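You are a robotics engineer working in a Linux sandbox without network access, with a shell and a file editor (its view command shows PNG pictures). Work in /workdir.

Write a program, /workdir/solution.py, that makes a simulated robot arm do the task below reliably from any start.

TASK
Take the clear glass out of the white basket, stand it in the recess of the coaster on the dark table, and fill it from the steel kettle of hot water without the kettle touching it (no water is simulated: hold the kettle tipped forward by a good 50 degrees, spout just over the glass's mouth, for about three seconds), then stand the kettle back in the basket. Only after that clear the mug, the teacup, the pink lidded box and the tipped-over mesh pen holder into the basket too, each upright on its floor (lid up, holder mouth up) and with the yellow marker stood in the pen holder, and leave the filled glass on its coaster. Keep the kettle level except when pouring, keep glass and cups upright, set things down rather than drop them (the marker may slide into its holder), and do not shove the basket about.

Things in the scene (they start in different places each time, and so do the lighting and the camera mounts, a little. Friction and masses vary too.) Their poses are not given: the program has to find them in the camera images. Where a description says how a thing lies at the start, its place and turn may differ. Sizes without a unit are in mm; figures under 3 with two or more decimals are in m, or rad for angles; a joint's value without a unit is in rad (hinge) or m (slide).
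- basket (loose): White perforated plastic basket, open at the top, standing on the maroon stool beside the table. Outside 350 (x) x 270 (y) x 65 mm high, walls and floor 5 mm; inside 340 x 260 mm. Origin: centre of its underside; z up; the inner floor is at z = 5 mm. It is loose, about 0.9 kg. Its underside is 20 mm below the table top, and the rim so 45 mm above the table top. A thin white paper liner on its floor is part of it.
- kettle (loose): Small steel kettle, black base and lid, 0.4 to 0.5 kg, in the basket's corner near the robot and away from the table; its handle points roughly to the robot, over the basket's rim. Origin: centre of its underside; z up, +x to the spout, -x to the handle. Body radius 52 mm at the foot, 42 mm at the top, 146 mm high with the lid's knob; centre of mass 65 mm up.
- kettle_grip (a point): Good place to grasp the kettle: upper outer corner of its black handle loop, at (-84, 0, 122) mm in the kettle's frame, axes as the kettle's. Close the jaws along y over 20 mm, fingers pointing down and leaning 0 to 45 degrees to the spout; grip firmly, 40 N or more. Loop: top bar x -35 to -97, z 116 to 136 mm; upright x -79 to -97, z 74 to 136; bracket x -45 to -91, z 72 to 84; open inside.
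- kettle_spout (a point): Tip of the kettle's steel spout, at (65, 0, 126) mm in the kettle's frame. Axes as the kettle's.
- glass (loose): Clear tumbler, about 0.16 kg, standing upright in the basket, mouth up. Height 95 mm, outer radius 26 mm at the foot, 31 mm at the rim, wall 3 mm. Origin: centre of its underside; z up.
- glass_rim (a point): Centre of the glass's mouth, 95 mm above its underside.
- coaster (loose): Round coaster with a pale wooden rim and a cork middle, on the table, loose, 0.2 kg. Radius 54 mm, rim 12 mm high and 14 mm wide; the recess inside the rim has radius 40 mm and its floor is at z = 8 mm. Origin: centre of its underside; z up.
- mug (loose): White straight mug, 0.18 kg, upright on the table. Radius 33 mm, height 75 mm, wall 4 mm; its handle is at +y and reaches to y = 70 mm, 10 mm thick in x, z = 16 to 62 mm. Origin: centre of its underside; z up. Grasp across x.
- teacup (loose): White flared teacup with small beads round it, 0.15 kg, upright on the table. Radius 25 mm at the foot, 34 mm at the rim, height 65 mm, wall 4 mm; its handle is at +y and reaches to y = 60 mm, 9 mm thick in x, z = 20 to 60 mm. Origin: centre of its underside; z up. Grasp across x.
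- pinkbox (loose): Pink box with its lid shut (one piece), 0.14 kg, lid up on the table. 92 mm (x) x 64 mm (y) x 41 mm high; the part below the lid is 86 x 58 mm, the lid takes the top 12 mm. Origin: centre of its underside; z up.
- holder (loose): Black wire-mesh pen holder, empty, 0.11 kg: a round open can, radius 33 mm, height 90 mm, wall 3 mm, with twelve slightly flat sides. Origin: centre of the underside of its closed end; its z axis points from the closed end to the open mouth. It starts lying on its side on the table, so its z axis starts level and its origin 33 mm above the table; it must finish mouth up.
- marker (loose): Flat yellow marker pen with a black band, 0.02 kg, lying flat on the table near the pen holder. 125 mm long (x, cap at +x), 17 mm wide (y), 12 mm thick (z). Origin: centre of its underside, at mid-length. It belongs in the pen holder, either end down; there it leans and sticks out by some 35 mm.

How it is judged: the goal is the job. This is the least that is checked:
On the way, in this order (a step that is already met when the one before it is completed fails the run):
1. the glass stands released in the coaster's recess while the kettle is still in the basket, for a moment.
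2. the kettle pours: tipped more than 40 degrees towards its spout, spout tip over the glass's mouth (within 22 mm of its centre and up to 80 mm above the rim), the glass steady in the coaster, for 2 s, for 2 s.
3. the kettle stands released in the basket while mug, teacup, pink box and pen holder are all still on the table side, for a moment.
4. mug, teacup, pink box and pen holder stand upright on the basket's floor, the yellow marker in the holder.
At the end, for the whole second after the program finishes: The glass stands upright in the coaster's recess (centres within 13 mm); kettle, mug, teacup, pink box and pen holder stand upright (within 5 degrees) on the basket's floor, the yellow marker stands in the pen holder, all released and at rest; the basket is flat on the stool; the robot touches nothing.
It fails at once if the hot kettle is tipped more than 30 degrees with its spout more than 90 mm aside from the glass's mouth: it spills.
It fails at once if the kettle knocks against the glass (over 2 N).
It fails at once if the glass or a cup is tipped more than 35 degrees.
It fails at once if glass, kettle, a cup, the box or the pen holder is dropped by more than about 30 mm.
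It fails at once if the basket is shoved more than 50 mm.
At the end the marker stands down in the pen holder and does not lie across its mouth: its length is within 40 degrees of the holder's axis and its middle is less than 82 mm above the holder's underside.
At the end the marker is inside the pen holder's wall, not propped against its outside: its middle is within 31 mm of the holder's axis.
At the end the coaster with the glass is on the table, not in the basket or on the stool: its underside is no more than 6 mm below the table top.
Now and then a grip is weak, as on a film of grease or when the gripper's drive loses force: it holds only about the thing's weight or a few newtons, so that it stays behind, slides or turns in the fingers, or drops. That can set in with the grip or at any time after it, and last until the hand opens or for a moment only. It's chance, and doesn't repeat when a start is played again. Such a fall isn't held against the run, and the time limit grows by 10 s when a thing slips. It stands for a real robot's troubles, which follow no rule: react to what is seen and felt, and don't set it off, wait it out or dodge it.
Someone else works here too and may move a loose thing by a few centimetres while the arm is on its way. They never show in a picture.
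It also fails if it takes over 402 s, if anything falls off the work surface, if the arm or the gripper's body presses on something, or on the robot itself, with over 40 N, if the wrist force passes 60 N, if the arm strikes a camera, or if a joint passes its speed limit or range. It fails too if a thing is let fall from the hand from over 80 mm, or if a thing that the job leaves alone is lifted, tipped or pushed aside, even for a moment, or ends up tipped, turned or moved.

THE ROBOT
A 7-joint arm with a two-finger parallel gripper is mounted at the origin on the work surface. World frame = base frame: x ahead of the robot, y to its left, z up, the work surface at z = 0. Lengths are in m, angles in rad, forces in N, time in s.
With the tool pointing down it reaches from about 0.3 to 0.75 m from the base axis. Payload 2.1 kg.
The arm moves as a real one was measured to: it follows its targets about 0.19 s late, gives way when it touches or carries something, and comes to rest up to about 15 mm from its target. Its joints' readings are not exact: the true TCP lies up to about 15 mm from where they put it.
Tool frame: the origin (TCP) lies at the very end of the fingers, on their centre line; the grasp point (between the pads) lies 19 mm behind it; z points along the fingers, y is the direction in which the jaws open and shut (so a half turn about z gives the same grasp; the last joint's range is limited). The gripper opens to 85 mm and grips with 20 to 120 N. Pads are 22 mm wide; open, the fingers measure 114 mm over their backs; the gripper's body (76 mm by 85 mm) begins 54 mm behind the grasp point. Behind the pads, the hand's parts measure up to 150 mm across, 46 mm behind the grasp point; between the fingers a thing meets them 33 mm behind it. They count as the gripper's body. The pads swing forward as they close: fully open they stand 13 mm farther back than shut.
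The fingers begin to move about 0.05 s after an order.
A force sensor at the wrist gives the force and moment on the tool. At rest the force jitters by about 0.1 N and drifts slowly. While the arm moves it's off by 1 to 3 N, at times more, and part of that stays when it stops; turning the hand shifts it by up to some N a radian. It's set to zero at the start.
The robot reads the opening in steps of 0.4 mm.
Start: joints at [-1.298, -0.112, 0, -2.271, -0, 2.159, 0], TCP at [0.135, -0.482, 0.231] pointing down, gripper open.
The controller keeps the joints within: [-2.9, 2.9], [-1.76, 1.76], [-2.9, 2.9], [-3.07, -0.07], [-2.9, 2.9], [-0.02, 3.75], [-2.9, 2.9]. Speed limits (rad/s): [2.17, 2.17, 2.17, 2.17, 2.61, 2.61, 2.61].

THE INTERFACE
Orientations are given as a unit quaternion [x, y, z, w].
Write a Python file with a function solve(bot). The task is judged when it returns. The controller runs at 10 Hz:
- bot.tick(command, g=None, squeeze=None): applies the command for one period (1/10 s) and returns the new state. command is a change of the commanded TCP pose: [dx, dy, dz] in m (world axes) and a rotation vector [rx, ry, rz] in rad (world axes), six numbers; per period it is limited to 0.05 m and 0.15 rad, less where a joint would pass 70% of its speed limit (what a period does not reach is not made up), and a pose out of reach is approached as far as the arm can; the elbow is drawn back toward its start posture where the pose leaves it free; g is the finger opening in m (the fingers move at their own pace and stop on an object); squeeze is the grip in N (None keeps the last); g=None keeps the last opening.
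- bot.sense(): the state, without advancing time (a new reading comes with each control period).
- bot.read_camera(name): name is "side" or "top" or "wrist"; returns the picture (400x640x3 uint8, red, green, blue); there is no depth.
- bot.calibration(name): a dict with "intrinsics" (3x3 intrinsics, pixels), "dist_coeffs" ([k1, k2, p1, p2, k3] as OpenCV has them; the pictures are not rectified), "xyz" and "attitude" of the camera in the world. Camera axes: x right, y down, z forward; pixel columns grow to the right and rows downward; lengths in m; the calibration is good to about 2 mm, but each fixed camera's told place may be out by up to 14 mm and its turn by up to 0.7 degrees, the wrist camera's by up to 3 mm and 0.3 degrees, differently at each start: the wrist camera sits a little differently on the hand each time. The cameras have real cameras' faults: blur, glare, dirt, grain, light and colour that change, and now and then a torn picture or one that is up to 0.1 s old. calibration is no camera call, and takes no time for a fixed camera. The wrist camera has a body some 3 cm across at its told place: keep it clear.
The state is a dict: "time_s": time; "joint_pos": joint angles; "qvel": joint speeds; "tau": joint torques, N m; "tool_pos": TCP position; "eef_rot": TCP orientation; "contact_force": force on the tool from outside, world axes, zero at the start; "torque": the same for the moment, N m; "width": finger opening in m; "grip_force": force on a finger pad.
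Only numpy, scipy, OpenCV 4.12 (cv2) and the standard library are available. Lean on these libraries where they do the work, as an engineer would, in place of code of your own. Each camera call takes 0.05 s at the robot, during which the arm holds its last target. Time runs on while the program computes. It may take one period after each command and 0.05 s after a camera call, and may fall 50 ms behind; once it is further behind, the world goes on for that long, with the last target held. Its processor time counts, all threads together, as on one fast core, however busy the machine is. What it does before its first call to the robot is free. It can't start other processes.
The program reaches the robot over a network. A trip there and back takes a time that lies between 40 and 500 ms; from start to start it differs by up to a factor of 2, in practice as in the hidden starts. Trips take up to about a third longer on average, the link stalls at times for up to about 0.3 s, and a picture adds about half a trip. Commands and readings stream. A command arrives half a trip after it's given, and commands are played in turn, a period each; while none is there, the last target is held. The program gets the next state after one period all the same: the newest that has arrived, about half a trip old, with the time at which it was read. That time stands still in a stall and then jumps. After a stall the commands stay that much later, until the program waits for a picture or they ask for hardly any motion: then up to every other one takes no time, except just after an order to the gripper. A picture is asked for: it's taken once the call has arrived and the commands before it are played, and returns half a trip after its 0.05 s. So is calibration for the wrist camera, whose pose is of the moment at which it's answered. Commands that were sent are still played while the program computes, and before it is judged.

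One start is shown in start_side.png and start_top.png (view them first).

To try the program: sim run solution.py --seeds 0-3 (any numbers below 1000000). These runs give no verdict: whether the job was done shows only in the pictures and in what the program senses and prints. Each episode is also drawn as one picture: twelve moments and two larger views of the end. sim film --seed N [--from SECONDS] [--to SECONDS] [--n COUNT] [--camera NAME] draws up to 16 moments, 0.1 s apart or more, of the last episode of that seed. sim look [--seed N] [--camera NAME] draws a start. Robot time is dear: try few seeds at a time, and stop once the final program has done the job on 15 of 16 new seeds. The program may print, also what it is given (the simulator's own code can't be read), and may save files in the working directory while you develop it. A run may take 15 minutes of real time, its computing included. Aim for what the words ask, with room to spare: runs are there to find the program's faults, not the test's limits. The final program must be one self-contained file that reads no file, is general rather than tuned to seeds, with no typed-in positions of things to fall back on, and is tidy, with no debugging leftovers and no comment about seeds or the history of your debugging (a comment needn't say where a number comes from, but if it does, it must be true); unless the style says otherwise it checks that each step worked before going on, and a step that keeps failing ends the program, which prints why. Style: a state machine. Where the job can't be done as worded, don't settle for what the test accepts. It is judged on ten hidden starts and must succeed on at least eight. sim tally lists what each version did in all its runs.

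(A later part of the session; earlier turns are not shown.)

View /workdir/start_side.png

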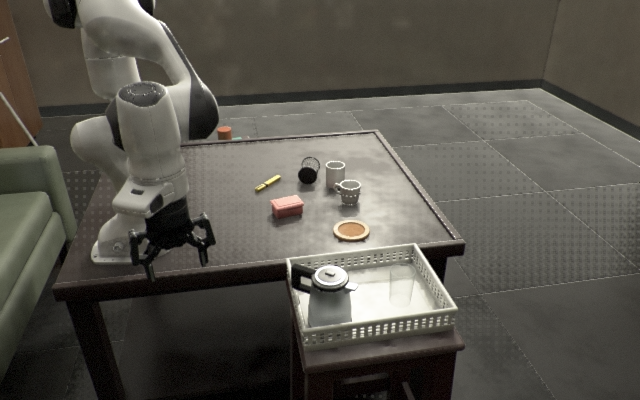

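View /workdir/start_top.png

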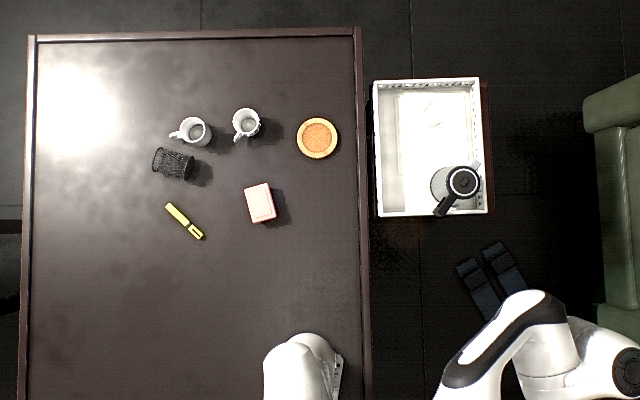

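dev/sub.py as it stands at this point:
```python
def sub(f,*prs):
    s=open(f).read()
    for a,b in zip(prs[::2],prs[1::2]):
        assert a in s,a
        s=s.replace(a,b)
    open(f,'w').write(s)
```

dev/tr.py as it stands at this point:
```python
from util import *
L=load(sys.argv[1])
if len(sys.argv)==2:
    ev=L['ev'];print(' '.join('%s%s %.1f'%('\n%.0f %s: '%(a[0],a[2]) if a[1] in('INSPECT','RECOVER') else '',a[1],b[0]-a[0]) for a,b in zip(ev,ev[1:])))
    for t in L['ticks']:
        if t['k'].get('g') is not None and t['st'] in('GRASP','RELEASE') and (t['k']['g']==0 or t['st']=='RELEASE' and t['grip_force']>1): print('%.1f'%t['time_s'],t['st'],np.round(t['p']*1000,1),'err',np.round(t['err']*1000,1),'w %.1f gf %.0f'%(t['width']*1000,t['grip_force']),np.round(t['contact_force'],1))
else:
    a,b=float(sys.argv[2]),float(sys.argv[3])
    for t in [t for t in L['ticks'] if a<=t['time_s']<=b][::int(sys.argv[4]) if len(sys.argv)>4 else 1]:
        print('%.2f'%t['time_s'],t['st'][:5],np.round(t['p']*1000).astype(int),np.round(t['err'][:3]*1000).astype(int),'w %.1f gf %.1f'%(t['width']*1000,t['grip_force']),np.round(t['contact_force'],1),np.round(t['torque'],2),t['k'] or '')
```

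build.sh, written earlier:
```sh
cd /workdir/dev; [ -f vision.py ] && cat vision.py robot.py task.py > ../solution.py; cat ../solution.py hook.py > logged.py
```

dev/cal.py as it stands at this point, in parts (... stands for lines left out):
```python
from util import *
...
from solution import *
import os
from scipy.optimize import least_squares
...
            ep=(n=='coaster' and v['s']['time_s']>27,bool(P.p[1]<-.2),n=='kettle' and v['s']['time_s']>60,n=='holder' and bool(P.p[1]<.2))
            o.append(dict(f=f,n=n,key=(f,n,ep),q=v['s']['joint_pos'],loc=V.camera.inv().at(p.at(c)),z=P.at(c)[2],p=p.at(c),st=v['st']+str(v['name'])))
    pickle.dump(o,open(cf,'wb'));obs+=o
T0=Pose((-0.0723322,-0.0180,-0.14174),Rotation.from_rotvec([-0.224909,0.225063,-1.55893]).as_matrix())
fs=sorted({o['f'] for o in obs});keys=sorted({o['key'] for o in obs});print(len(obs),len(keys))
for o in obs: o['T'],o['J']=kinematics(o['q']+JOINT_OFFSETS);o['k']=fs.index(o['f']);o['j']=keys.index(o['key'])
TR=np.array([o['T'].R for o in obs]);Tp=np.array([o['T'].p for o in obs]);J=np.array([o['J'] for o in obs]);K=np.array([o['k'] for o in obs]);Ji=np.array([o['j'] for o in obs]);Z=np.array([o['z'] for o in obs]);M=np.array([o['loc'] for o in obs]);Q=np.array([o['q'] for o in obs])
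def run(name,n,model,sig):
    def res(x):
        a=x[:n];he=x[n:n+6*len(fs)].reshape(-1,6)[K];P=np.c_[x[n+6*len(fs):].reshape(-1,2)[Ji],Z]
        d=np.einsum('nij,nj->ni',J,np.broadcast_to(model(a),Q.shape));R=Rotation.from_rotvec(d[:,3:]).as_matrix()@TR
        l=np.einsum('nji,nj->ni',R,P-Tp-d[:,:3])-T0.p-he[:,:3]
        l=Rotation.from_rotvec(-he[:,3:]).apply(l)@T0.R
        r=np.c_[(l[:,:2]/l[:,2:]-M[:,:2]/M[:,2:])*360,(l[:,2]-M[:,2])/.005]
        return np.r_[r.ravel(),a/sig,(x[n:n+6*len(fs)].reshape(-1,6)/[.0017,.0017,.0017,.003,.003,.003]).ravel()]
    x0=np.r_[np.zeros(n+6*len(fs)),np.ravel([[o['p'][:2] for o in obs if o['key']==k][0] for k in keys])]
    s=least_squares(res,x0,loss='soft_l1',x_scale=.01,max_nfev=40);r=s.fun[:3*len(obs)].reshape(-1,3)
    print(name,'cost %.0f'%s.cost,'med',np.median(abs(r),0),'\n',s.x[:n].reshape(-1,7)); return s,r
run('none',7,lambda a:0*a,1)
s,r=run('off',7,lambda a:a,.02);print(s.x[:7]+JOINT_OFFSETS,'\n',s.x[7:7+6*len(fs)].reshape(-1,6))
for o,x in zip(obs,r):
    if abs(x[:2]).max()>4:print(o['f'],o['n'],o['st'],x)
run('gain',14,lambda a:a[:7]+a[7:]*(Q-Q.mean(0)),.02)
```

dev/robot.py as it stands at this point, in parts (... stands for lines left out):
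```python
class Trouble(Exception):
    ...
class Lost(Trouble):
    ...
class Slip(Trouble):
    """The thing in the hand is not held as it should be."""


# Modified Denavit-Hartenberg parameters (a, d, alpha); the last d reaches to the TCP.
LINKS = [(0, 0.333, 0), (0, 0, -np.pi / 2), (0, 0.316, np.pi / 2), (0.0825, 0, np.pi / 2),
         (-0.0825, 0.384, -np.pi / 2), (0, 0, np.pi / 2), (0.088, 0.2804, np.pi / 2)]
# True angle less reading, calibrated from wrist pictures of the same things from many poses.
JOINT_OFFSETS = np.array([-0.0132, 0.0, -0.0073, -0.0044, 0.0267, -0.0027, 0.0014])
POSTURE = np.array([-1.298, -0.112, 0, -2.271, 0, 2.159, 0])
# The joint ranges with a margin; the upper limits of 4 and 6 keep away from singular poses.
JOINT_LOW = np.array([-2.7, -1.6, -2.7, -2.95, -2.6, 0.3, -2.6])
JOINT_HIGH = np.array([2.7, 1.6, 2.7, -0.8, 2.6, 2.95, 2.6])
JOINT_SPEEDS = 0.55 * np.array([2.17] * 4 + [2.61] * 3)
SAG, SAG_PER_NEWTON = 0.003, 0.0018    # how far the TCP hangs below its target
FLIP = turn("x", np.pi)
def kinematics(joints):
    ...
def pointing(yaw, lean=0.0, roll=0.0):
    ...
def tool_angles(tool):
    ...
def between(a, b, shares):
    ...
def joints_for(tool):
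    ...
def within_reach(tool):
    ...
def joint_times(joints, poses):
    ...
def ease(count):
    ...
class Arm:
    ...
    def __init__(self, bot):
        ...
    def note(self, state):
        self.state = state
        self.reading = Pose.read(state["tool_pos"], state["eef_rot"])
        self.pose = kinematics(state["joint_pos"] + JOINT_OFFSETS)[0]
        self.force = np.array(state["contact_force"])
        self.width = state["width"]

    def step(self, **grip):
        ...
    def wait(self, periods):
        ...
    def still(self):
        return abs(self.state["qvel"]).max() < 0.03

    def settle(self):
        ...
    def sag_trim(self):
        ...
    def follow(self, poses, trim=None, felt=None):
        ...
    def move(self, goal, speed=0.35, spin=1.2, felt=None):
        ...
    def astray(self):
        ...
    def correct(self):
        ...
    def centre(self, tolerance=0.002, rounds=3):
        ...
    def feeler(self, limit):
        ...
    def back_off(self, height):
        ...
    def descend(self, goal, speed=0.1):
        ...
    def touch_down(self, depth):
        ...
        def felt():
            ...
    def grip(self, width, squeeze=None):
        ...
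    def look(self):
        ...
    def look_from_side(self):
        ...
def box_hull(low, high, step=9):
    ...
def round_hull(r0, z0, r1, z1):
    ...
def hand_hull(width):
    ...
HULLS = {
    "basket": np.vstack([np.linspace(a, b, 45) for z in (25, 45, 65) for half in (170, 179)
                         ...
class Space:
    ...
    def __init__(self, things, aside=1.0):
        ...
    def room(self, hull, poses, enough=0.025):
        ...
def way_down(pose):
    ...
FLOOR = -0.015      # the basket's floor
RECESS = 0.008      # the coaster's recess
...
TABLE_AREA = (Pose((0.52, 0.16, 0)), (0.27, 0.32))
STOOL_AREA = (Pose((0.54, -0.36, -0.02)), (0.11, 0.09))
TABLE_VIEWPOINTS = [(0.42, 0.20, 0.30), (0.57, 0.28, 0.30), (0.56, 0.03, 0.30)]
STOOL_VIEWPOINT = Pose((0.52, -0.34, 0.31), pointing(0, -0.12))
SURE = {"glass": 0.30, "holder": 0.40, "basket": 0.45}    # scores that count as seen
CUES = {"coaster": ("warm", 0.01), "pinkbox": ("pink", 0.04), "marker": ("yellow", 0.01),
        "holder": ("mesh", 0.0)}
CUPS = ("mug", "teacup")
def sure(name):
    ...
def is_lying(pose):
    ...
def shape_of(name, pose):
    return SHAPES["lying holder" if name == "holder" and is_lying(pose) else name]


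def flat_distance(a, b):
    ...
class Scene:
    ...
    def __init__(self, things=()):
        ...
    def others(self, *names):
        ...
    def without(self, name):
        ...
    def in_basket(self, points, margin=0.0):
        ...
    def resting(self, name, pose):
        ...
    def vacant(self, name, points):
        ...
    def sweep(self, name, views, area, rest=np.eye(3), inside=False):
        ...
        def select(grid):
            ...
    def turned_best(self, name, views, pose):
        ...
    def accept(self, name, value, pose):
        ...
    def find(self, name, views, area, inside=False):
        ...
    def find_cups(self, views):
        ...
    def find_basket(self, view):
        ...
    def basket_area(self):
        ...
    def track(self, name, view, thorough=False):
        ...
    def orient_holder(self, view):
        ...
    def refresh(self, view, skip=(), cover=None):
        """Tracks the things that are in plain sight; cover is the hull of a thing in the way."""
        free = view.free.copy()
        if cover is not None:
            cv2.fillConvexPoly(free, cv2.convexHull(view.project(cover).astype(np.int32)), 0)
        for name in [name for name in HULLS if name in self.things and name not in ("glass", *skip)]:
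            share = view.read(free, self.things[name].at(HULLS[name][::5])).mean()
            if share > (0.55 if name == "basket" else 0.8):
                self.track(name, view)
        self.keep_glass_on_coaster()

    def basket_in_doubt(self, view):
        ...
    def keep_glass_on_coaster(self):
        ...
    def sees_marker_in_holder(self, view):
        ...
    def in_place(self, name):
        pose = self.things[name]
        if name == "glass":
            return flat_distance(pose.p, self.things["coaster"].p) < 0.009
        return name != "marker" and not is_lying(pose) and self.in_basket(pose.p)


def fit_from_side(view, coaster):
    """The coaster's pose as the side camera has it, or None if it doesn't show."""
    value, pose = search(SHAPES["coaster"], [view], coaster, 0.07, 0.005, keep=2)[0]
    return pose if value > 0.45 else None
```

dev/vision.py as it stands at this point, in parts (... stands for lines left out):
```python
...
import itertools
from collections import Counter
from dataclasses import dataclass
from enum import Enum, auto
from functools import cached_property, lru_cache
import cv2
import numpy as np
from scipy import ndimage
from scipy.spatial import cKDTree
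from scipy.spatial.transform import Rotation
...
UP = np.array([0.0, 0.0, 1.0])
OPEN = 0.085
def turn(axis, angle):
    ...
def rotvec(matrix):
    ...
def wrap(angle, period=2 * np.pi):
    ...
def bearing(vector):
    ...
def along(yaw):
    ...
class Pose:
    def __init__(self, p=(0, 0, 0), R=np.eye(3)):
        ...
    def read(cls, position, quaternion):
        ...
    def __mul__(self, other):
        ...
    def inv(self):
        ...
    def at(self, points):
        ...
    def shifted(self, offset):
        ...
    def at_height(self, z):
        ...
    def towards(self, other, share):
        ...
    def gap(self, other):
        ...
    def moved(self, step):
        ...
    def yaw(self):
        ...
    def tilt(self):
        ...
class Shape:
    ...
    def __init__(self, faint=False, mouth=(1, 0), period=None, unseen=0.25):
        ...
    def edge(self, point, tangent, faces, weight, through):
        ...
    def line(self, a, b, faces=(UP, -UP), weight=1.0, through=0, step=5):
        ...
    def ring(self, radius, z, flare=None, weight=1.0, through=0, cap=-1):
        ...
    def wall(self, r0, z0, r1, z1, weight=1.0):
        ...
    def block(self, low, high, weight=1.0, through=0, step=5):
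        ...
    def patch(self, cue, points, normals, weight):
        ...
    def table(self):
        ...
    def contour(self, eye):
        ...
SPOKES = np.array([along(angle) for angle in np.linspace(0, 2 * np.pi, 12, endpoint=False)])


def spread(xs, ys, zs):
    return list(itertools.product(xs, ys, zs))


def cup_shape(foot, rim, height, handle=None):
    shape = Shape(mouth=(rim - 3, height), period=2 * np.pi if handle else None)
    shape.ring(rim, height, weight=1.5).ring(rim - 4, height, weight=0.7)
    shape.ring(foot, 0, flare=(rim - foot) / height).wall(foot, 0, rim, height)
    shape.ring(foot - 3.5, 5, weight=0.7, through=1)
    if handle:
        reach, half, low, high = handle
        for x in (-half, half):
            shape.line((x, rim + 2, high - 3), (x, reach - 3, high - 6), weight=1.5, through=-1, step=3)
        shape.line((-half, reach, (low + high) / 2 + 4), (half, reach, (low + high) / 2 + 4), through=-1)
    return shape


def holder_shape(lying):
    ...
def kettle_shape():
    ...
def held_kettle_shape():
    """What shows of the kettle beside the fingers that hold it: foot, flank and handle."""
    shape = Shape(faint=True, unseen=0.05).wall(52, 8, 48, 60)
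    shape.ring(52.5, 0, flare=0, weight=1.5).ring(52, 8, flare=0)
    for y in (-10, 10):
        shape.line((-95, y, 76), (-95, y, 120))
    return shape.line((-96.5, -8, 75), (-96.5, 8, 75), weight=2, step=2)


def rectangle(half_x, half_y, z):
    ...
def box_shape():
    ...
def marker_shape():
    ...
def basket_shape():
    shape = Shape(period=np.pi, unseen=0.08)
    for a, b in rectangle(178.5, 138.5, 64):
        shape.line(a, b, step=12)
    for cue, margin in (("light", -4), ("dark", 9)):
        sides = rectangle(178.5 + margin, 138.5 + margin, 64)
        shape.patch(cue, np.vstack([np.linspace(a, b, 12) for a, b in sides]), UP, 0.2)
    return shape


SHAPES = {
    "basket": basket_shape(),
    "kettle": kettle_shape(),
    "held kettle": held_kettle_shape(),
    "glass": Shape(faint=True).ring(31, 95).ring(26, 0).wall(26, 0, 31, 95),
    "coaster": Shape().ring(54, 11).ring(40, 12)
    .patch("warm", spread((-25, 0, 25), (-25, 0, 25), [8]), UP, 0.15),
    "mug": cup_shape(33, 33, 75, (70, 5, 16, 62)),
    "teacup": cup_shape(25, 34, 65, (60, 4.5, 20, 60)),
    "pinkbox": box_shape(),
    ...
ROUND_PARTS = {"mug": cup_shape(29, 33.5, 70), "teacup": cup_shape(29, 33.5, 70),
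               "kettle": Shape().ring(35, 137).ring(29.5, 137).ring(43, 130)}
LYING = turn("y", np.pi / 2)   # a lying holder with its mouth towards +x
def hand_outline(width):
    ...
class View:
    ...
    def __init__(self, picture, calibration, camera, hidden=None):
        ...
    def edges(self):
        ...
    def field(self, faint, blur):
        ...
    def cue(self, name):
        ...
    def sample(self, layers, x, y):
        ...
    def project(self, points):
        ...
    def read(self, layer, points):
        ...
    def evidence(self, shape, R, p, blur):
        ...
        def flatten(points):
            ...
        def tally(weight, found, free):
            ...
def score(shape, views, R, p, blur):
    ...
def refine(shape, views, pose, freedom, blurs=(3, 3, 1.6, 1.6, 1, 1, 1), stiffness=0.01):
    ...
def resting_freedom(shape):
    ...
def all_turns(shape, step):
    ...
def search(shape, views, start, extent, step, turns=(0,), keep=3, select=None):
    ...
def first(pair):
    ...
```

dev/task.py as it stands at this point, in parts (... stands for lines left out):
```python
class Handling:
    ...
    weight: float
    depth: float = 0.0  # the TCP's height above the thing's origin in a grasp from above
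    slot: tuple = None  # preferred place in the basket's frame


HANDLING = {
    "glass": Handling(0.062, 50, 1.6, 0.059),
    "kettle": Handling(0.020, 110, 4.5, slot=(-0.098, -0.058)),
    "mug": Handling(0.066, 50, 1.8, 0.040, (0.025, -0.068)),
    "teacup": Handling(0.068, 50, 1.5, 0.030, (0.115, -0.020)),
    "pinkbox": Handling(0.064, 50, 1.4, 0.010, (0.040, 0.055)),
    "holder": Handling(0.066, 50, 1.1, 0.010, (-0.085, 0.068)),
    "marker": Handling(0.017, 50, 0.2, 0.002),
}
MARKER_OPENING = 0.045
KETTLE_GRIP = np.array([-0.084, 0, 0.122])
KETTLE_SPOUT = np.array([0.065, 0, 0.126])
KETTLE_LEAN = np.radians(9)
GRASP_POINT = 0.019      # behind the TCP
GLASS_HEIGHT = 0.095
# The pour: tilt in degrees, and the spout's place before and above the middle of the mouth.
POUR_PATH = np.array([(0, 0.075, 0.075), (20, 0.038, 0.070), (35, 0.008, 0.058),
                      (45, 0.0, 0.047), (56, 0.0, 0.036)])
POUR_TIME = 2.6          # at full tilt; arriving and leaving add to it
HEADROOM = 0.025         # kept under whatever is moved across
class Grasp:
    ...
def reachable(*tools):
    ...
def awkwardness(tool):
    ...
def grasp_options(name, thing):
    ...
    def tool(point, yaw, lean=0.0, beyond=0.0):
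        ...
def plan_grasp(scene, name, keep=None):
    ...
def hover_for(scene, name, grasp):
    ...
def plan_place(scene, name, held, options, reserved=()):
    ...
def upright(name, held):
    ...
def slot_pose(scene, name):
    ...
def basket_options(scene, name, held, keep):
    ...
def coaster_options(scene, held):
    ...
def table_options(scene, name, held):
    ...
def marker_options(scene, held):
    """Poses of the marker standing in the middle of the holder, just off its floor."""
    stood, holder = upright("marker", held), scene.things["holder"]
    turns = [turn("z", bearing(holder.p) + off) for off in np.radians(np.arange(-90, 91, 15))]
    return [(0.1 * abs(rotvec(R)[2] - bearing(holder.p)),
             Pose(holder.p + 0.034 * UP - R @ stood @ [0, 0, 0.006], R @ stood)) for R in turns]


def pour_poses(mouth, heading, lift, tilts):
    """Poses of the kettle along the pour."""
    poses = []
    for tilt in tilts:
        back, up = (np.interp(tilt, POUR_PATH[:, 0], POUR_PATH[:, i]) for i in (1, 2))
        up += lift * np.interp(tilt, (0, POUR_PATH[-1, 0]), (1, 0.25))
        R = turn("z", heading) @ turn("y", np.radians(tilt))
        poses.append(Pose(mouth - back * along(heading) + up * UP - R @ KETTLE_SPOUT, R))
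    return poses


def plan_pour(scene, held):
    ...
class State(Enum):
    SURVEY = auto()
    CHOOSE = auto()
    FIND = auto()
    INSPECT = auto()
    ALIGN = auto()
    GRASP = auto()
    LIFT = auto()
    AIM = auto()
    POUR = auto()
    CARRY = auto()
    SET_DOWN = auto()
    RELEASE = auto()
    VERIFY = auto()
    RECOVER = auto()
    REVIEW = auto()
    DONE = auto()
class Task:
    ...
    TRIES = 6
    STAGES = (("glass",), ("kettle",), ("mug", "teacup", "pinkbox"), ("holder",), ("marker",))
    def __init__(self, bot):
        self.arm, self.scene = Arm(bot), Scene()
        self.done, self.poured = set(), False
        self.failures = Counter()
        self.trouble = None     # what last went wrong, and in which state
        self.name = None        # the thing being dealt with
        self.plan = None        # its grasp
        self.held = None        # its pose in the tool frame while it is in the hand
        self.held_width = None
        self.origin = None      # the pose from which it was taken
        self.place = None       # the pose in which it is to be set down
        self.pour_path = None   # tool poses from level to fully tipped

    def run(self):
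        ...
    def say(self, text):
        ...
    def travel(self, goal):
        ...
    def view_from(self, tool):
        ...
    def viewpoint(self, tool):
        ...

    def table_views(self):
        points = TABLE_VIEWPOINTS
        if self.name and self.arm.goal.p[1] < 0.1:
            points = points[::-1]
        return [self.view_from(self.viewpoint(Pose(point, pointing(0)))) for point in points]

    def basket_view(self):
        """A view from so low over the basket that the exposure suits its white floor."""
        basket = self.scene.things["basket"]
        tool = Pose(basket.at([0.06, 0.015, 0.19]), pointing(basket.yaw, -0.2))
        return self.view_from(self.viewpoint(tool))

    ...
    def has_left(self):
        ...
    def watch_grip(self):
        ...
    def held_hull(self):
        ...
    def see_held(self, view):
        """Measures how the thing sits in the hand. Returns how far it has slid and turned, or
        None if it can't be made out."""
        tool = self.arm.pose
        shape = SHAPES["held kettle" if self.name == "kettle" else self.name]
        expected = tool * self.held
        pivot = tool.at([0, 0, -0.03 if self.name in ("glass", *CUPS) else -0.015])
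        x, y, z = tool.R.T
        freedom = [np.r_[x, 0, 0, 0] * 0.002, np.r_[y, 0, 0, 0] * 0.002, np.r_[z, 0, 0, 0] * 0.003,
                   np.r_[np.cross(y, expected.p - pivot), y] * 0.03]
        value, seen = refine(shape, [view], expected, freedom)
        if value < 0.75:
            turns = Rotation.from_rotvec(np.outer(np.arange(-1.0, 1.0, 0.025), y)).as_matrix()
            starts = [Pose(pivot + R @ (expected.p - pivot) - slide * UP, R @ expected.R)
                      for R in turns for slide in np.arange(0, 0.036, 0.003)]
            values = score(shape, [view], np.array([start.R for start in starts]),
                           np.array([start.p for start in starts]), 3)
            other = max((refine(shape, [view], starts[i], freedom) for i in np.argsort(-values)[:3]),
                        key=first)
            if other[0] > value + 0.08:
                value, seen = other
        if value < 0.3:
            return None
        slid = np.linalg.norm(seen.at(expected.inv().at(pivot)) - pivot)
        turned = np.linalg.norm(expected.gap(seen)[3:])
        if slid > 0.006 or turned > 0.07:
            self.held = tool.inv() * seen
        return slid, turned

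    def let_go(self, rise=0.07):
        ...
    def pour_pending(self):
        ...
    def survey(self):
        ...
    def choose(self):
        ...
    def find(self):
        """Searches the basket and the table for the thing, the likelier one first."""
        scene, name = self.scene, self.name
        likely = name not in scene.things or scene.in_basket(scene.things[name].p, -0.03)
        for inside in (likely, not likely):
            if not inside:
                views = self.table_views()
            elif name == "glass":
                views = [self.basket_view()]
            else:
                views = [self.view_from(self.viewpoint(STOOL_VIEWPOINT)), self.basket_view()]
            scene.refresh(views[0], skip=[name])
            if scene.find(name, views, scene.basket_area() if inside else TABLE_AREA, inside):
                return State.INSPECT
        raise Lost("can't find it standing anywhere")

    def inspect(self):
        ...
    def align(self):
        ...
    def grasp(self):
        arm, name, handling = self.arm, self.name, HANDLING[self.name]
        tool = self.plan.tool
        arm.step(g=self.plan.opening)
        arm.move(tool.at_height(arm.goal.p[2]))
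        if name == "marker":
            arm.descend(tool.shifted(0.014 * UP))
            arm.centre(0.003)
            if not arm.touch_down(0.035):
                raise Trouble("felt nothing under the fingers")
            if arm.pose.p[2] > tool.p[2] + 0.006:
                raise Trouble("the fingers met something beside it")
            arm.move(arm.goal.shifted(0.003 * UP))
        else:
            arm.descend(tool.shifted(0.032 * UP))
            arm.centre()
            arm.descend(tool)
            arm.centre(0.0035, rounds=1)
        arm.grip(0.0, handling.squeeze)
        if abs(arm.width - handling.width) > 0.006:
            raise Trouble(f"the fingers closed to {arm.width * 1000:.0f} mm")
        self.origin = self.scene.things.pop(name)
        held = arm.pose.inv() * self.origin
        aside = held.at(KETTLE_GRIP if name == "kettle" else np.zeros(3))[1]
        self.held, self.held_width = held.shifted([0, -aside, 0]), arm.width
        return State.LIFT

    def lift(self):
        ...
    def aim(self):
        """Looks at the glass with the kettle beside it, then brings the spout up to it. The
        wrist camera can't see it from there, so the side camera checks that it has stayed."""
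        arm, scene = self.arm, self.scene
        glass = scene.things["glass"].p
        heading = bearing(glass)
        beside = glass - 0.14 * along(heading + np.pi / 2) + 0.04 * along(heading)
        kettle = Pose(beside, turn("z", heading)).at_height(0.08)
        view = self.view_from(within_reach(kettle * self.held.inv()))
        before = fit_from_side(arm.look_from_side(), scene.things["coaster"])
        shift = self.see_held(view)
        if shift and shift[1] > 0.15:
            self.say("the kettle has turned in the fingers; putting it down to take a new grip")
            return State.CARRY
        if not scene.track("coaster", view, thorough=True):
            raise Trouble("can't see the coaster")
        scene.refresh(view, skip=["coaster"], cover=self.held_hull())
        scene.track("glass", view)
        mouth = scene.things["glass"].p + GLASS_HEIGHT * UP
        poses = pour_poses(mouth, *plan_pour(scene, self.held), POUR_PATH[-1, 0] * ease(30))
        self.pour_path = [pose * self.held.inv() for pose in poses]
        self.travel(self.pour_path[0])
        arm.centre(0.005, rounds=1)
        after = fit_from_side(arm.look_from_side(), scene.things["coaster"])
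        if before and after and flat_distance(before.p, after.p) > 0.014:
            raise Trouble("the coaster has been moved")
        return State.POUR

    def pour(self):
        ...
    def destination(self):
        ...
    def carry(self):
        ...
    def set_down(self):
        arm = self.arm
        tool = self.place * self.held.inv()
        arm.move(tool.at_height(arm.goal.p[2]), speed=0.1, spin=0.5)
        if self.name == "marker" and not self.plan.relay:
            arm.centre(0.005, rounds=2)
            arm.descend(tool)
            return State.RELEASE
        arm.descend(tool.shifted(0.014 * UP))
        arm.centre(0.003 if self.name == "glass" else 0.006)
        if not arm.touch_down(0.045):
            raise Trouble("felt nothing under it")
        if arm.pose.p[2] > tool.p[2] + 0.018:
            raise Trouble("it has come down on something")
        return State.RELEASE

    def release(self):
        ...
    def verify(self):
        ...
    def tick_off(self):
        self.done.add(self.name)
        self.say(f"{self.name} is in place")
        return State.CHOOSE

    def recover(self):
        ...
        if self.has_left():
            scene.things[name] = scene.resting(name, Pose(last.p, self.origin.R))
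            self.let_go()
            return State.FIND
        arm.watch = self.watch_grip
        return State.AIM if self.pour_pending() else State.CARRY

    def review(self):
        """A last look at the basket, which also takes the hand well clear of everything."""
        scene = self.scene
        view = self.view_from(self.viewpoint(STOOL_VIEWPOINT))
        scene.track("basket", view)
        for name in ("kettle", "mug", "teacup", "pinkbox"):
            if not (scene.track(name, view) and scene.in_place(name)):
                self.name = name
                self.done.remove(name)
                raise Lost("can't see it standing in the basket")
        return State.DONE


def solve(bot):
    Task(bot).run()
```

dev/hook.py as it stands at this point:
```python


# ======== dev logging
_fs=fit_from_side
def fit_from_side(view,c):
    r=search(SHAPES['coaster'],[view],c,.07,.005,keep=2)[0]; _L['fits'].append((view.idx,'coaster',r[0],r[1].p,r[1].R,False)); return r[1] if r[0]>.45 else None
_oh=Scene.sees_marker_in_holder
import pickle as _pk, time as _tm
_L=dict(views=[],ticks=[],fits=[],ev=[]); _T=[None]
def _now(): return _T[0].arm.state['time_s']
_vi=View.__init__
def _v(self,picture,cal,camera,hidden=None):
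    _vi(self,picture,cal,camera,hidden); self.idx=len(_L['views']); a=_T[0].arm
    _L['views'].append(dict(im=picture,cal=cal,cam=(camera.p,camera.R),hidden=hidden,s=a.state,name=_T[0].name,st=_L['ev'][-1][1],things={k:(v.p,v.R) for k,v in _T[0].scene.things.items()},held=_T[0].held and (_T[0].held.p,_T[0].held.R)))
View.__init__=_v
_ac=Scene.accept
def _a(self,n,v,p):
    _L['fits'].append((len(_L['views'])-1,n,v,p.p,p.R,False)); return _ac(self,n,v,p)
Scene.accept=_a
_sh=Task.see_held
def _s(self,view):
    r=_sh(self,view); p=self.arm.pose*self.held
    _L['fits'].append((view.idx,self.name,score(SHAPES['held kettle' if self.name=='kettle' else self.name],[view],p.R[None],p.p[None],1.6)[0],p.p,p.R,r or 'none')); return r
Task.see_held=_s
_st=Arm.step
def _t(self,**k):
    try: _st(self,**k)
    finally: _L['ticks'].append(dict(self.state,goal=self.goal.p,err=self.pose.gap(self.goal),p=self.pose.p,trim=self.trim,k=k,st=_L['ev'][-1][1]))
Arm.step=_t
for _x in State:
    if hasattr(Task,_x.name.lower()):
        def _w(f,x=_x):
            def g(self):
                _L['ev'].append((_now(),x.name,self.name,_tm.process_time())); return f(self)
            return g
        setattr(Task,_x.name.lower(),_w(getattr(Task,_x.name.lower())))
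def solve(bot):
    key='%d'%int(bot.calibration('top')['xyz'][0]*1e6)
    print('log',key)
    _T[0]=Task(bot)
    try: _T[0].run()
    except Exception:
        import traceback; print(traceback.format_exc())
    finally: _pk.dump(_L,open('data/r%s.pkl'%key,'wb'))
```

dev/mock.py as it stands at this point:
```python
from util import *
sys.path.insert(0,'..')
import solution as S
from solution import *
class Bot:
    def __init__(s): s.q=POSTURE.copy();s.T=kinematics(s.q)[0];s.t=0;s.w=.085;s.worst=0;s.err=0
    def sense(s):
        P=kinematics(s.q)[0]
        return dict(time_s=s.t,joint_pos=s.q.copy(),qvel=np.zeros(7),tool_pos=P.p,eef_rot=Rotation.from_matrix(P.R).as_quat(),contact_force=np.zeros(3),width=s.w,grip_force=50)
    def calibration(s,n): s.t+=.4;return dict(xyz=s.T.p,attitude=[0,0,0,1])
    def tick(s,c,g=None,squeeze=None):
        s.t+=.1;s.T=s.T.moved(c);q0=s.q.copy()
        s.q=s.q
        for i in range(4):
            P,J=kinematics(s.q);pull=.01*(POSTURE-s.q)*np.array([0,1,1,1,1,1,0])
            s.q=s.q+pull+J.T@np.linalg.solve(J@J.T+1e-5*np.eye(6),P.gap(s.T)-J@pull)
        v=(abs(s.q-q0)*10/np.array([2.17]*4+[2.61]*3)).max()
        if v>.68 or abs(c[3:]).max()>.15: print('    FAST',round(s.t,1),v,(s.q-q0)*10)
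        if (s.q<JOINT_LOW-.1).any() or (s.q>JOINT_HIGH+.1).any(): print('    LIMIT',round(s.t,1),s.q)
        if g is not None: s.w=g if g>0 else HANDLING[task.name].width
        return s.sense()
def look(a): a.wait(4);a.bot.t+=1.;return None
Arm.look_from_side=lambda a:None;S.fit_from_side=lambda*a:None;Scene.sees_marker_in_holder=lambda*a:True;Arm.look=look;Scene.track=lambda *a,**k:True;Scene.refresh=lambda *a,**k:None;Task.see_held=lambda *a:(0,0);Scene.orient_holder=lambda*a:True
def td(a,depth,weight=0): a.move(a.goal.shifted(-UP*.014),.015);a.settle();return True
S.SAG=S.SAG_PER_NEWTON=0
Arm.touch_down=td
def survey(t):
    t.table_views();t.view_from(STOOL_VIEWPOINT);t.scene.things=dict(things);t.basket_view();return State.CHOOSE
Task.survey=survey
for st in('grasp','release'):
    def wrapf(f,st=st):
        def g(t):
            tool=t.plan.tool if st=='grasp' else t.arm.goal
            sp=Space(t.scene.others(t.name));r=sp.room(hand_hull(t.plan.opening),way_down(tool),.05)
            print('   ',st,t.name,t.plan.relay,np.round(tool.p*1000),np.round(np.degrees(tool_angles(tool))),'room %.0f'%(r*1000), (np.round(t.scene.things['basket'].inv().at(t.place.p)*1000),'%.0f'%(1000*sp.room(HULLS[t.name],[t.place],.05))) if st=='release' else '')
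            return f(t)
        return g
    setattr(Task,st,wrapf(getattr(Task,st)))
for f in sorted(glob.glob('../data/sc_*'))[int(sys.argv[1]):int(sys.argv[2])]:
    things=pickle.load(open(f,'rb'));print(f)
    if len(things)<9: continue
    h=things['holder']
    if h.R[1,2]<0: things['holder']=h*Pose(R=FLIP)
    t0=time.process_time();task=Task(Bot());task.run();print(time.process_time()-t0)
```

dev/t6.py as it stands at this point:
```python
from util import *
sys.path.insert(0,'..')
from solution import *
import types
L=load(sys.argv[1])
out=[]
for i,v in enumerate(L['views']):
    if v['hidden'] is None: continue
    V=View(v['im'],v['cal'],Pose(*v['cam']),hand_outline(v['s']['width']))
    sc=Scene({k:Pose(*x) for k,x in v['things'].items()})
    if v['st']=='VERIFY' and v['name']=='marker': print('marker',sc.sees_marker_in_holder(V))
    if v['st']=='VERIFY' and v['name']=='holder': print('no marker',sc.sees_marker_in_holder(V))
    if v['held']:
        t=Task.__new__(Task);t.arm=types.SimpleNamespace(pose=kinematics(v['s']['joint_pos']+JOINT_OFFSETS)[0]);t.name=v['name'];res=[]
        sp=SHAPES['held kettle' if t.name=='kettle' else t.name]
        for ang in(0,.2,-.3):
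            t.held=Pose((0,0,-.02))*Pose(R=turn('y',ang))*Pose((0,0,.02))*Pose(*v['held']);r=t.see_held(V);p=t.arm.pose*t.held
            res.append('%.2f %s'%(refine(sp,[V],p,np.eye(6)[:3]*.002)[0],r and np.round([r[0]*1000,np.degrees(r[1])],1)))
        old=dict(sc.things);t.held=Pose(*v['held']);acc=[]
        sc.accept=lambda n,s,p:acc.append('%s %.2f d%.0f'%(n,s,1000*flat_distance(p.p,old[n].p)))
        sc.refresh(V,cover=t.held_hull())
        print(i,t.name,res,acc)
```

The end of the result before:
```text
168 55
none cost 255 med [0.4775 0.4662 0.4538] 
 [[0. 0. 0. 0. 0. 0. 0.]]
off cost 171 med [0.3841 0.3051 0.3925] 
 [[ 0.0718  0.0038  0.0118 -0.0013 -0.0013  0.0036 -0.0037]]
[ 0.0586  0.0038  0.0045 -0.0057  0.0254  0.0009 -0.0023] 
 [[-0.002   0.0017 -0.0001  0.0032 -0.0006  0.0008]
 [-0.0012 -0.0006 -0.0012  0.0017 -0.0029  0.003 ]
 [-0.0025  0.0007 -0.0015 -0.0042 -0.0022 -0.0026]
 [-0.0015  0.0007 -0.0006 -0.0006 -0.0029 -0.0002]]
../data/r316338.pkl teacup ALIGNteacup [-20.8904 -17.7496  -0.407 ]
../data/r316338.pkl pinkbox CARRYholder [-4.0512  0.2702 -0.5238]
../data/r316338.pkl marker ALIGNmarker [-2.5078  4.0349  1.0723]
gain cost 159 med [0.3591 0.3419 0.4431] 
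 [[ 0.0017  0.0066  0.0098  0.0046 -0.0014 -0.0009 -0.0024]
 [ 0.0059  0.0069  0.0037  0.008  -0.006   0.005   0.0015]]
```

```bash
cd /workdir/dev; python3 - <<'E'
from sub import sub
sub('cal.py',"def run(name",'''con=[]
for f in fs:
    L=load(f);g=None;ev=L['ev']
    for t in L['ticks']:
        if t['k'].get('g') is None: continue
        n=[e for e in ev if e[0]<=t['time_s']][-1][2]
        if t['st']=='GRASP' and t['k']['g']==0:
            g=t['joint_pos']
            if n=='marker': con.append((n,g,None,.0055,.002))
        elif t['st']=='RELEASE' and t['grip_force']>10 and n!='marker':
            q=t['joint_pos'];lean=abs(tool_angles(kinematics(q)[0])[1])
            if n=='holder' and lean>.5: con.append((n,q,None,.058-.016*np.cos(lean),.003))
            else: con.append((n,q,g,dict(glass=.0225,kettle=0,holder=0).get(n,-.0145),.001))
con.append(('touch',np.array([0.2749,0.0829,0.005,-2.8385,0.004,2.9143,0.2641]),None,0,.0005))
def zz(q):
    if q is None: return np.zeros(8)
    P,J=kinematics(q+JOINT_OFFSETS);return np.r_[J[2],P.p[2]]
CA=np.array([zz(c[1])-zz(c[2]) for c in con]);CB=np.array([c[3] for c in con]);CS=np.array([c[4] for c in con])
def run(name''',"return np.r_[r.ravel(),","return np.r_[r.ravel(),(CA@np.r_[a[:7],1]-CB)/CS,(a[0]+a[2])*2000,","run('gain'","print([(c[0],round(1000*x,1),round(1000*y,1)) for c,x,y in zip(con,(CA[:,7]-CB).tolist(),(CA@np.r_[s.x[:7],1]-CB).tolist())])\n#run('gain'")
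E
OMP_NUM_THREADS=1 python3 cal.py | tail -14; python3 tr.py 334781 196 202 2
```

```text
168 55
none cost 256 med [0.4775 0.4662 0.4538] 
 [[-0.0316 -0.0108  0.0316 -0.0314 -0.0584  0.0219  0.    ]]
off cost 175 med [0.4141 0.3099 0.398 ] 
 [[-0.0124  0.005   0.0124 -0.0005 -0.0015  0.0039 -0.0037]]
[-0.0256  0.005   0.0051 -0.0049  0.0252  0.0012 -0.0023] 
 [[-0.0016  0.0016 -0.0001  0.0026 -0.0012  0.0007]
 [-0.0008 -0.0007 -0.0011  0.0012 -0.0036  0.0031]
 [-0.0019  0.0007 -0.0013 -0.0045 -0.0034 -0.0025]
 [-0.0013  0.0009 -0.0003 -0.0007 -0.0031 -0.0004]]
../data/r316338.pkl teacup ALIGNteacup [-21.1709 -17.5008  -0.5186]
../data/r316338.pkl pinkbox CARRYholder [-4.249   0.3677 -0.5868]
../data/r316338.pkl marker ALIGNmarker [-2.5581  4.008   0.9019]
[('glass', -0.5, 0.6), ('kettle', 0.1, 0.1), ('teacup', 1.6, 1.1), ('pinkbox', 0.8, 0.2), ('mug', 1.1, 0.6), ('holder', 5.6, 1.6), ('marker', 3.5, -0.6), ('glass', 0.3, 0.9), ('kettle', 0.1, -0.1), ('pinkbox', 1.7, 0.6), ('teacup', 1.1, 0.6), ('mug', 0.7, 0.2), ('holder', -0.5, 0.2), ('holder', 8.0, 4.0), ('marker', 2.6, -0.9), ('glass', -0.5, 0.6), ('touch', 2.0, 0.5)]
196.03 SET_D [ 466 -276  133] [  7  -2 -44] w 65.3 gf 55.6 [-0.   0.7 -0.8] [ 1.5  -0.25 -0.  ] 
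196.25 SET_D [ 465 -275  121] [  8  -3 -48] w 65.3 gf 55.6 [ 0.7  1.1 -0.4] [ 1.51 -0.25  0.01] 
196.45 SET_D [ 463 -275  104] [  9  -3 -40] w 65.3 gf 55.6 [-0.9 -0.3 -1.4] [ 1.55 -0.27 -0.01] 
196.65 SET_D [ 462 -275   86] [ 10  -3 -23] w 65.3 gf 55.6 [ 0.5  0.4 -1.5] [ 1.56 -0.25 -0.  ] 
196.82 SET_D [ 462 -275   74] [ 10  -3 -11] w 65.3 gf 55.6 [-0.1  0.5 -1.1] [ 1.56 -0.25  0.01] 
197.43 SET_D [ 465 -276   65] [ 7 -2 -3] w 65.3 gf 55.6 [-0.1  0.2 -1.1] [ 1.56 -0.24  0.01] 
197.64 SET_D [ 465 -276   66] [ 7 -2 -3] w 65.3 gf 55.6 [-0.1  0.1 -1. ] [ 1.55 -0.25 -0.01] 
197.84 SET_D [ 466 -276   66] [ 7 -2 -3] w 65.3 gf 55.6 [-0.   0.2 -1.1] [ 1.53 -0.24 -0.01] 
198.36 SET_D [ 472 -277   63] [ 1 -1  0] w 65.3 gf 55.6 [-0.   0.2 -0.9] [ 1.57 -0.24 -0.  ] 
198.57 SET_D [ 472 -277   63] [ 0  0 -1] w 65.3 gf 55.6 [-0.1  0.1 -1. ] [ 1.55 -0.22 -0.  ] 
198.70 SET_D [ 472 -278   63] [ 0  0 -5] w 65.3 gf 55.6 [-0.1  0.  -1.1] [ 1.56 -0.23  0.01] 
198.88 SET_D [ 473 -278   63] [ 0  0 -8] w 65.3 gf 55.6 [-0.2  0.  -1.1] [ 1.54 -0.23 -0.01] 
199.17 SET_D [ 473 -278   61] [  0   0 -10] w 65.3 gf 55.6 [ 0.3  0.1 -0.8] [ 1.56 -0.22 -0.02] 
199.38 SET_D [ 472 -277   58] [  1  -1 -10] w 65.3 gf 55.6 [-0.1  0.  -0.8] [ 1.55 -0.21  0.  ] 
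199.52 SET_D [ 472 -277   56] [  1  -1 -11] w 65.3 gf 55.6 [-0.2 -0.1 -1.1] [ 1.56 -0.22 -0.  ] 
199.78 SET_D [ 473 -278   55] [  0   0 -13] w 65.3 gf 55.8 [-0.3  0.6  1.6] [ 1.21  0.01 -0.1 ] 
199.98 SET_D [ 473 -278   55] [  0   0 -15] w 65.3 gf 55.8 [-0.7  1.2  3.8] [ 0.95  0.2  -0.17] 
200.18 SET_D [ 473 -278   55] [  0   0 -15] w 65.3 gf 55.9 [-1.1  1.6  5.4] [ 0.74  0.36 -0.24] 
200.83 SET_D [ 474 -279   55] [ -1   1 -11] w 65.3 gf 56.0 [-1.2  1.8  7.2] [ 0.52  0.51 -0.3 ] 
201.01 SET_D [ 474 -279   55] [-1  1  0] w 65.3 gf 56.0 [-1.4  1.9  7.4] [ 0.55  0.54 -0.31] 
201.22 RELEA [ 474 -279   55] [-1  1  0] w 65.3 gf 55.9 [-1.   1.5  6.6] [ 0.61  0.47 -0.28] 
201.43 RELEA [ 475 -279   55] [-2  2  0] w 67.5 gf 0.0 [-0.4  0.5 -0.2] [ 1.36 -0.17 -0.01] 
201.96 RELEA [ 476 -280   55] [-3  2  2] w 85.1 gf 0.0 [-0.1  0.2  0.1] [ 1.35 -0.19  0.02]
```

```bash
cd /workdir/dev; python3 - <<'E'
from sub import sub
sub('robot.py','[-0.0132, 0.0, -0.0073, -0.0044, 0.0267, -0.0027, 0.0014]','[-0.0256, 0.005, 0.0051, -0.0049, 0.0252, 0.0012, -0.0023]',
'calibrated from wrist pictures of the same things from many poses.','calibrated from wrist pictures and contact heights in many poses.',
'''        self.pose = kinematics(state["joint_pos"] + JOINT_OFFSETS)[0]
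''','''        self.pose, jacobian = kinematics(state["joint_pos"] + JOINT_OFFSETS)
        self.velocity = jacobian @ state["qvel"]
''','''abs(self.state["qvel"]).max() < 0.03''','''np.linalg.norm(self.velocity[:3]) < 0.008 and np.linalg.norm(self.velocity[3:]) < 0.03''',
'''            share = view.read(free, self.things[name].at(HULLS[name][::5])).mean()
            if share > (0.55 if name == "basket" else 0.8):''','''            pose = self.things[name]
            share = view.read(free, pose.at(HULLS[name][::5])).mean()
            steep = flat_distance(pose.p, view.camera.p) < view.camera.p[2]
            if steep and share > (0.55 if name == "basket" else 0.8):''',
'''    return SHAPES["lying holder" if name == "holder" and is_lying(pose) else name]''','''    if name == "holder" and is_lying(pose):
        return SHAPES["lying holder"]
    return SHAPES["white on white " + name if name in CUPS and pose.p[2] < FLOOR / 2 else name]''',
'''def fit_from_side(view, coaster):
    """The coaster's pose as the side camera has it, or None if it doesn't show."""''','''def side_offset(view, coaster):
    """How far from this pose the side camera has the coaster, or None if it doesn't show."""''',
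'return pose if value > 0.45 else None','return pose.p - coaster.p if value > 0.6 else None')
sub('vision.py','''def cup_shape(foot, rim, height, handle=None):
    shape = Shape(mouth''','''def cup_shape(foot, rim, height, handle=None, faint=False):
    shape = Shape(faint, mouth''','''    "pinkbox": box''','''    "white on white mug": cup_shape(33, 33, 75, (70, 5, 16, 62), faint=True),
    "white on white teacup": cup_shape(25, 34, 65, (60, 4.5, 20, 60), faint=True),
    "pinkbox": box''','Shape(faint=True, unseen=0.05)','Shape(faint=True, unseen=0.12)')
s=open('task.py').read()
a=s.index("        if value < 0.75:");b=s.index("        if value < 0.3:")
s=s[:a]+'''        other = max((refine(shape, [view], start, freedom)
                     for start in slipped_guesses(shape, view, expected, pivot, y)), key=first)
        if other[0] > value + 0.07:
            value, seen = other
'''+s[b:]
a=s.index("    def review(");b=s.index("def solve")
s=s[:a]+'''    def review(self):
        """A last look at the basket. What can't be made out from there is looked at closely."""
        scene = self.scene
        unsure = [name for name in ("kettle", "mug", "teacup", "pinkbox") if name not in self.reviewed]
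        if unsure:
            view = self.view_from(STOOL_VIEWPOINT)
            self.reviewed.update(unsure)
            self.done -= {name for name in unsure if not (scene.track(name, view) and scene.in_place(name))}
            return State.CHOOSE
        self.travel(STOOL_VIEWPOINT)
        return State.DONE


'''+s[b:]
open('task.py','w').write(s)
sub('task.py','self.done, self.poured = set(), False','self.done, self.reviewed, self.poured = set(), set(), False\n        self.side_error = None  # where the side camera has the coaster, less where it is',
'def pour_poses(','''def slipped_guesses(shape, view, expected, pivot, axis):
    """The likeliest poses of a held thing if it has slid down, or swung down about the axis."""
    angles, slides = np.arange(-0.1, 1.1, 0.025), np.arange(0, 0.036, 0.003)
    lever = np.cross(axis, expected.p - pivot)[2]
    if abs(lever) < 0.015:
        angles = np.arange(-0.5, 0.5, 0.025)
    turns = Rotation.from_rotvec(np.outer(angles, -np.sign(lever) * axis)).as_matrix()
    guesses = [Pose(pivot + R @ (expected.p - pivot) - slide * UP, R @ expected.R)
               for R in turns for slide in slides]
    values = score(shape, [view], np.array([guess.R for guess in guesses]),
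                   np.array([guess.p for guess in guesses]), 3).reshape(len(angles), -1)
    peaks = np.flatnonzero(values == ndimage.maximum_filter(values, 3))
    return [guesses[i] for i in peaks[np.argsort(-values.ravel()[peaks])][:4]]


def pour_poses(''',
'''        before = fit_from_side(arm.look_from_side(), scene.things["coaster"])
''','',
'''        if not scene.track("coaster", view, thorough=True):
            raise Trouble("can't see the coaster")
''','''        coaster = scene.things["coaster"]
        if not scene.track("coaster", view, thorough=True):
            raise Trouble("can't see the coaster")
        if self.side_alarm and flat_distance(coaster.p, scene.things["coaster"].p) < 0.008:
            self.side_error = None
''',
'''        after = fit_from_side(arm.look_from_side(), scene.things["coaster"])
        if before and after and flat_distance(before.p, after.p) > 0.014:
            raise Trouble("the coaster has been moved")
''','''        if self.side_error is not None:
            offset = side_offset(arm.look_from_side(), scene.things["coaster"])
            self.side_alarm = offset is not None and flat_distance(offset, self.side_error) > 0.012
            if self.side_alarm:
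                raise Trouble("the coaster seems to have been moved")
''','''        self.failures = Counter()''','''        self.side_alarm = False
        self.failures = Counter()''',
'''        self.say(f"{self.name} is in place")
''','''        self.say(f"{self.name} is in place")
        if self.name == "glass":
            self.side_error = side_offset(self.arm.look_from_side(), self.scene.things["coaster"])
''',
'Handling(0.020, 110,','Handling(0.020, 120,','KETTLE_GRIP = np.array([-0.084, 0, 0.122])','KETTLE_GRIP = np.array([-0.083, 0, 0.118])',
'''        arm.move(tool.at_height(arm.goal.p[2]))
''','''        arm.correct()
        arm.move(tool.at_height(arm.goal.p[2]))
''','''        arm.move(tool.at_height(arm.goal.p[2]), speed=0.1, spin=0.5)
''','''        arm.correct()
        arm.move(tool.at_height(arm.goal.p[2]), speed=0.1, spin=0.5)
''',
'''            else:
                views = [self.view_from(self.viewpoint(STOOL_VIEWPOINT)), self.basket_view()]
''','''            else:
                views = [self.basket_view(), self.basket_view(-0.04)]
''','def basket_view(self):','def basket_view(self, ahead=0.06):','basket.at([0.06, 0.015, 0.19])','basket.at([ahead, 0.015, 0.19])')
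s=open('hook.py').read()
a=s.index("_fs=fit");b=s.index("_oh=")
s=s[:a]+'''_so=side_offset
def side_offset(view,c):
    r=search(SHAPES['coaster'],[view],c,.07,.005,keep=2)[0]; _L['fits'].append((view.idx,'coaster',r[0],r[1].p,r[1].R,False)); return r[1].p-c.p if r[0]>.6 else None
'''+s[b:]
s=s.replace("    finally: _pk.dump(","    finally:\n        for v in _L['views']: v['im']=cv2.imencode('.png',v['im'],[cv2.IMWRITE_PNG_COMPRESSION,1])[1].ravel()\n        _pk.dump(")
s=s.replace("'data/r%s.pkl'%key","'data/r%s.pkl'%key").replace("r=_sh(self,view); p=self.arm.pose*self.held","r=_sh(self,view); p=self.arm.pose*self.held")
open('hook.py','w').write(s)
sub('mock.py','S.fit_from_side','S.side_offset')
sub('t6.py',"for ang in(0,.2,-.3)","for ang in(0,.1,.35)")
E
sh build.sh; python3 t6.py 0;python3 t6.py 334781;OMP_NUM_THREADS=1 python3 mock.py 4 5 | tail -3
```

```text
12 glass ['0.65 [6.1 0.6]', '0.66 [6.3 4.8]', '0.49 [ 3.  15.7]'] []
13 glass ['0.46 [5.  0.4]', '0.49 [5.2 5.1]', '0.49 [ 5.7 19.5]'] ['teacup 0.56 d1']
14 glass ['0.46 [4.9 0.4]', '0.50 [5.2 5.2]', '0.50 [ 5.6 19.6]'] ['teacup 0.58 d0']
17 kettle ['0.56 [0.9 1.4]', '0.66 [1.5 4.2]', '0.66 [ 3.3 18.7]'] []
18 kettle ['0.43 [3.5 2.4]', '0.66 [ 3.7 11.2]', '0.65 [ 5.3 25.5]'] ['coaster 0.86 d2']
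21 kettle ['0.46 [3.1 2.6]', '0.67 [ 3.9 11.6]', '0.67 [ 6.3 25.8]'] ['coaster 0.86 d1']
24 kettle ['0.78 [ 4.8 55.1]', '0.78 [ 4.2 48.6]', '0.64 [ 8.5 28.8]'] []
25 kettle ['0.77 [2.1 0.5]', '0.79 [1.7 6.2]', '0.79 [ 1.3 20.6]'] []
30 teacup ['0.18 None', '0.19 None', '0.16 None'] []
31 teacup ['0.30 [3.9 1.3]', '0.19 None', '0.19 None'] []
34 mug ['0.37 [6.3 0.5]', '0.23 [3.7 2.5]', '0.30 [ 3.8 16.8]'] ['pinkbox 0.58 d2']
35 mug ['0.39 [4.4 0.6]', '0.33 [4.3 1.4]', '0.21 None'] []
38 pinkbox ['0.32 [0.3 1.3]', '0.27 None', '0.36 [ 7.8 22.8]'] []
39 pinkbox ['0.37 [3.7 1. ]', '0.36 [3.8 0.8]', '0.39 [2.5 0.5]'] []
40 pinkbox ['0.36 [3.2 0.5]', '0.37 [2.5 0.9]', '0.40 [2.5 0.7]'] []
41 pinkbox ['0.38 [3.  0.4]', '0.37 [2.5 1.1]', '0.40 [2.5 0.6]'] []
47 holder ['0.49 [2.6 0.5]', '0.53 [2.6 6.4]', '0.47 [3.8 0. ]'] []
48 holder ['0.54 [3.3 0.5]', '0.55 [1.5 4.6]', '0.52 [2.6 0.4]'] []
50 holder ['0.58 [2.8 1.3]', '0.60 [1.3 0.7]', '0.37 [3.9 1.1]'] []
51 holder ['0.56 [3.4 3.8]', '0.70 [2.9 0.1]', '0.71 [ 3.  15.4]'] []
52 holder ['0.57 [3.4 3.7]', '0.70 [3.  1.1]', '0.72 [ 3.  16.1]'] []
53 holder ['0.57 [3.4 3.7]', '0.70 [2.9 0. ]', '0.71 [ 3.  15.4]'] []
no marker False
56 marker ['0.44 [3.3 2.2]', '0.40 [2.6 1. ]', '0.40 [1. 1.]'] []
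57 marker ['0.55 [3.5 0.2]', '0.49 [2.3 1.8]', '0.57 [ 2.7 19.4]'] ['basket 0.58 d7', 'pinkbox 0.38 d7']
marker True
10 glass ['0.55 [4.9 0.8]', '0.58 [4.5 4.1]', '0.45 [ 1.2 15. ]'] []
11 glass ['0.53 [4.1 0.6]', '0.57 [4.7 5. ]', '0.49 [ 3.1 17.5]'] ['mug 0.78 d1']
12 glass ['0.55 [4.5 0.5]', '0.53 [2.2 4.3]', '0.52 [ 4.  18.3]'] ['mug 0.76 d0']
15 kettle ['0.58 [0.7 1. ]', '0.63 [1.6 4.7]', '0.63 [ 2.  19.1]'] []
16 kettle ['0.35 [1.7 1.4]', '0.37 [4.6 1.4]', '0.40 [ 9.4 15.9]'] ['coaster 0.93 d2']
19 kettle ['0.47 [4.4 1.1]', '0.55 [ 0.8 48.7]', '0.46 [32.9 21.1]'] []
20 kettle ['0.59 [1.3 0.8]', '0.63 [1.3 4.9]', '0.62 [ 4.  19.2]'] []
25 pinkbox ['0.59 [2.8 0.9]', '0.56 [3.4 1.1]', '0.59 [ 2.9 21.1]'] []
26 pinkbox ['0.57 [2.2 0.5]', '0.51 [2.8 2.6]', '0.59 [ 3.2 24.6]'] []
29 teacup ['0.36 [3.7 2.5]', '0.40 [3.3 2.2]', '0.45 [ 5.  17.1]'] []
30 teacup ['0.35 [3.  1.3]', '0.28 [4.5 2.8]', '0.22 None'] ['pinkbox 0.74 d7']
33 mug ['0.44 [5.2 1. ]', '0.53 [5.2 4.5]', '0.43 [ 5.1 17.7]'] []
34 mug ['0.39 [4.3 0.9]', '0.34 [3.  3.1]', '0.37 [ 3.2 17.5]'] ['teacup 0.70 d4']
40 holder ['0.35 [3.  0.5]', '0.31 [2.4 0.5]', '0.38 [2.  0.5]'] []
41 holder ['0.49 [3.6 0.2]', '0.50 [3.5 5.9]', '0.46 [2.5 0.9]'] []
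43 holder ['0.59 [3.7 0.5]', '0.59 [3.9 6.3]', '0.25 None'] []
44 holder ['0.55 [3.7 1.6]', '0.49 [4.1 2.5]', '0.60 [ 4.  18.3]'] ['pinkbox 0.69 d11']
no marker False
47 marker ['0.45 [3.7 2. ]', '0.41 [1.9 1.4]', '0.49 [3.3 6.6]'] []
48 marker ['0.55 [2.8 0.6]', '0.54 [2.3 0.8]', '0.60 [32.1 26.9]'] []
49 marker ['0.55 [2.7 0.6]', '0.54 [2.6 0.9]', '0.59 [34.6 28.1]'] []
50 marker ['0.56 [2.8 0.4]', '0.54 [2.6 0.8]', '0.59 [34.2 27.9]'] []
marker True
  32.8 s  glass is in place
    grasp kettle False [ 381. -309.   84.] [-58.   9.  -0.] room 45 
  56.7 s  poured at 56 deg, spout 0 mm aside and 36 mm above the mouth
Traceback (most recent call last):
  File "/workdir/dev/mock.py", line 44, in <module>
    t0=time.process_time();task=Task(Bot());task.run();print(time.process_time()-t0)
                                            ~~~~~~~~^^
  File "/workdir/dev/../solution.py", line 1256, in run
    state = getattr(self, state.name.lower())()
  File "/workdir/dev/../solution.py", line 1558, in carry
    if not (target or attempt) and scene.in_basket(self.place.p) and scene.basket_in_doubt(view):
                                                                     ~~~~~~~~~~~~~~~~~~~~~^^^^^^
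  File "/workdir/dev/../solution.py", line 963, in basket_in_doubt
    return refine(shape, [view], self.things["basket"], resting_freedom(shape))[0] < 0.35
           ~~~~~~^^^^^^^^^^^^^^^^^^^^^^^^^^^^^^^^^^^^^^^^^^^^^^^^^^^^^^^^^^^^^^
  File "/workdir/dev/../solution.py", line 411, in refine
    value = score(shape, views, R, pose.p + steps[:, :3], blur) - stiffness * (tries ** 2).sum(1)
            ~~~~~^^^^^^^^^^^^^^^^^^^^^^^^^^^^^^^^^^^^^^^^^^^^^^
  File "/workdir/dev/../solution.py", line 394, in score
    total = sum(view.evidence(shape, R[i:i + 400], p[i:i + 400], blur) for view in views)
  File "/workdir/dev/../solution.py", line 394, in <genexpr>
    total = sum(view.evidence(shape, R[i:i + 400], p[i:i + 400], blur) for view in views)
                ^^^^^^^^^^^^^
AttributeError: 'NoneType' object has no attribute 'evidence'
```

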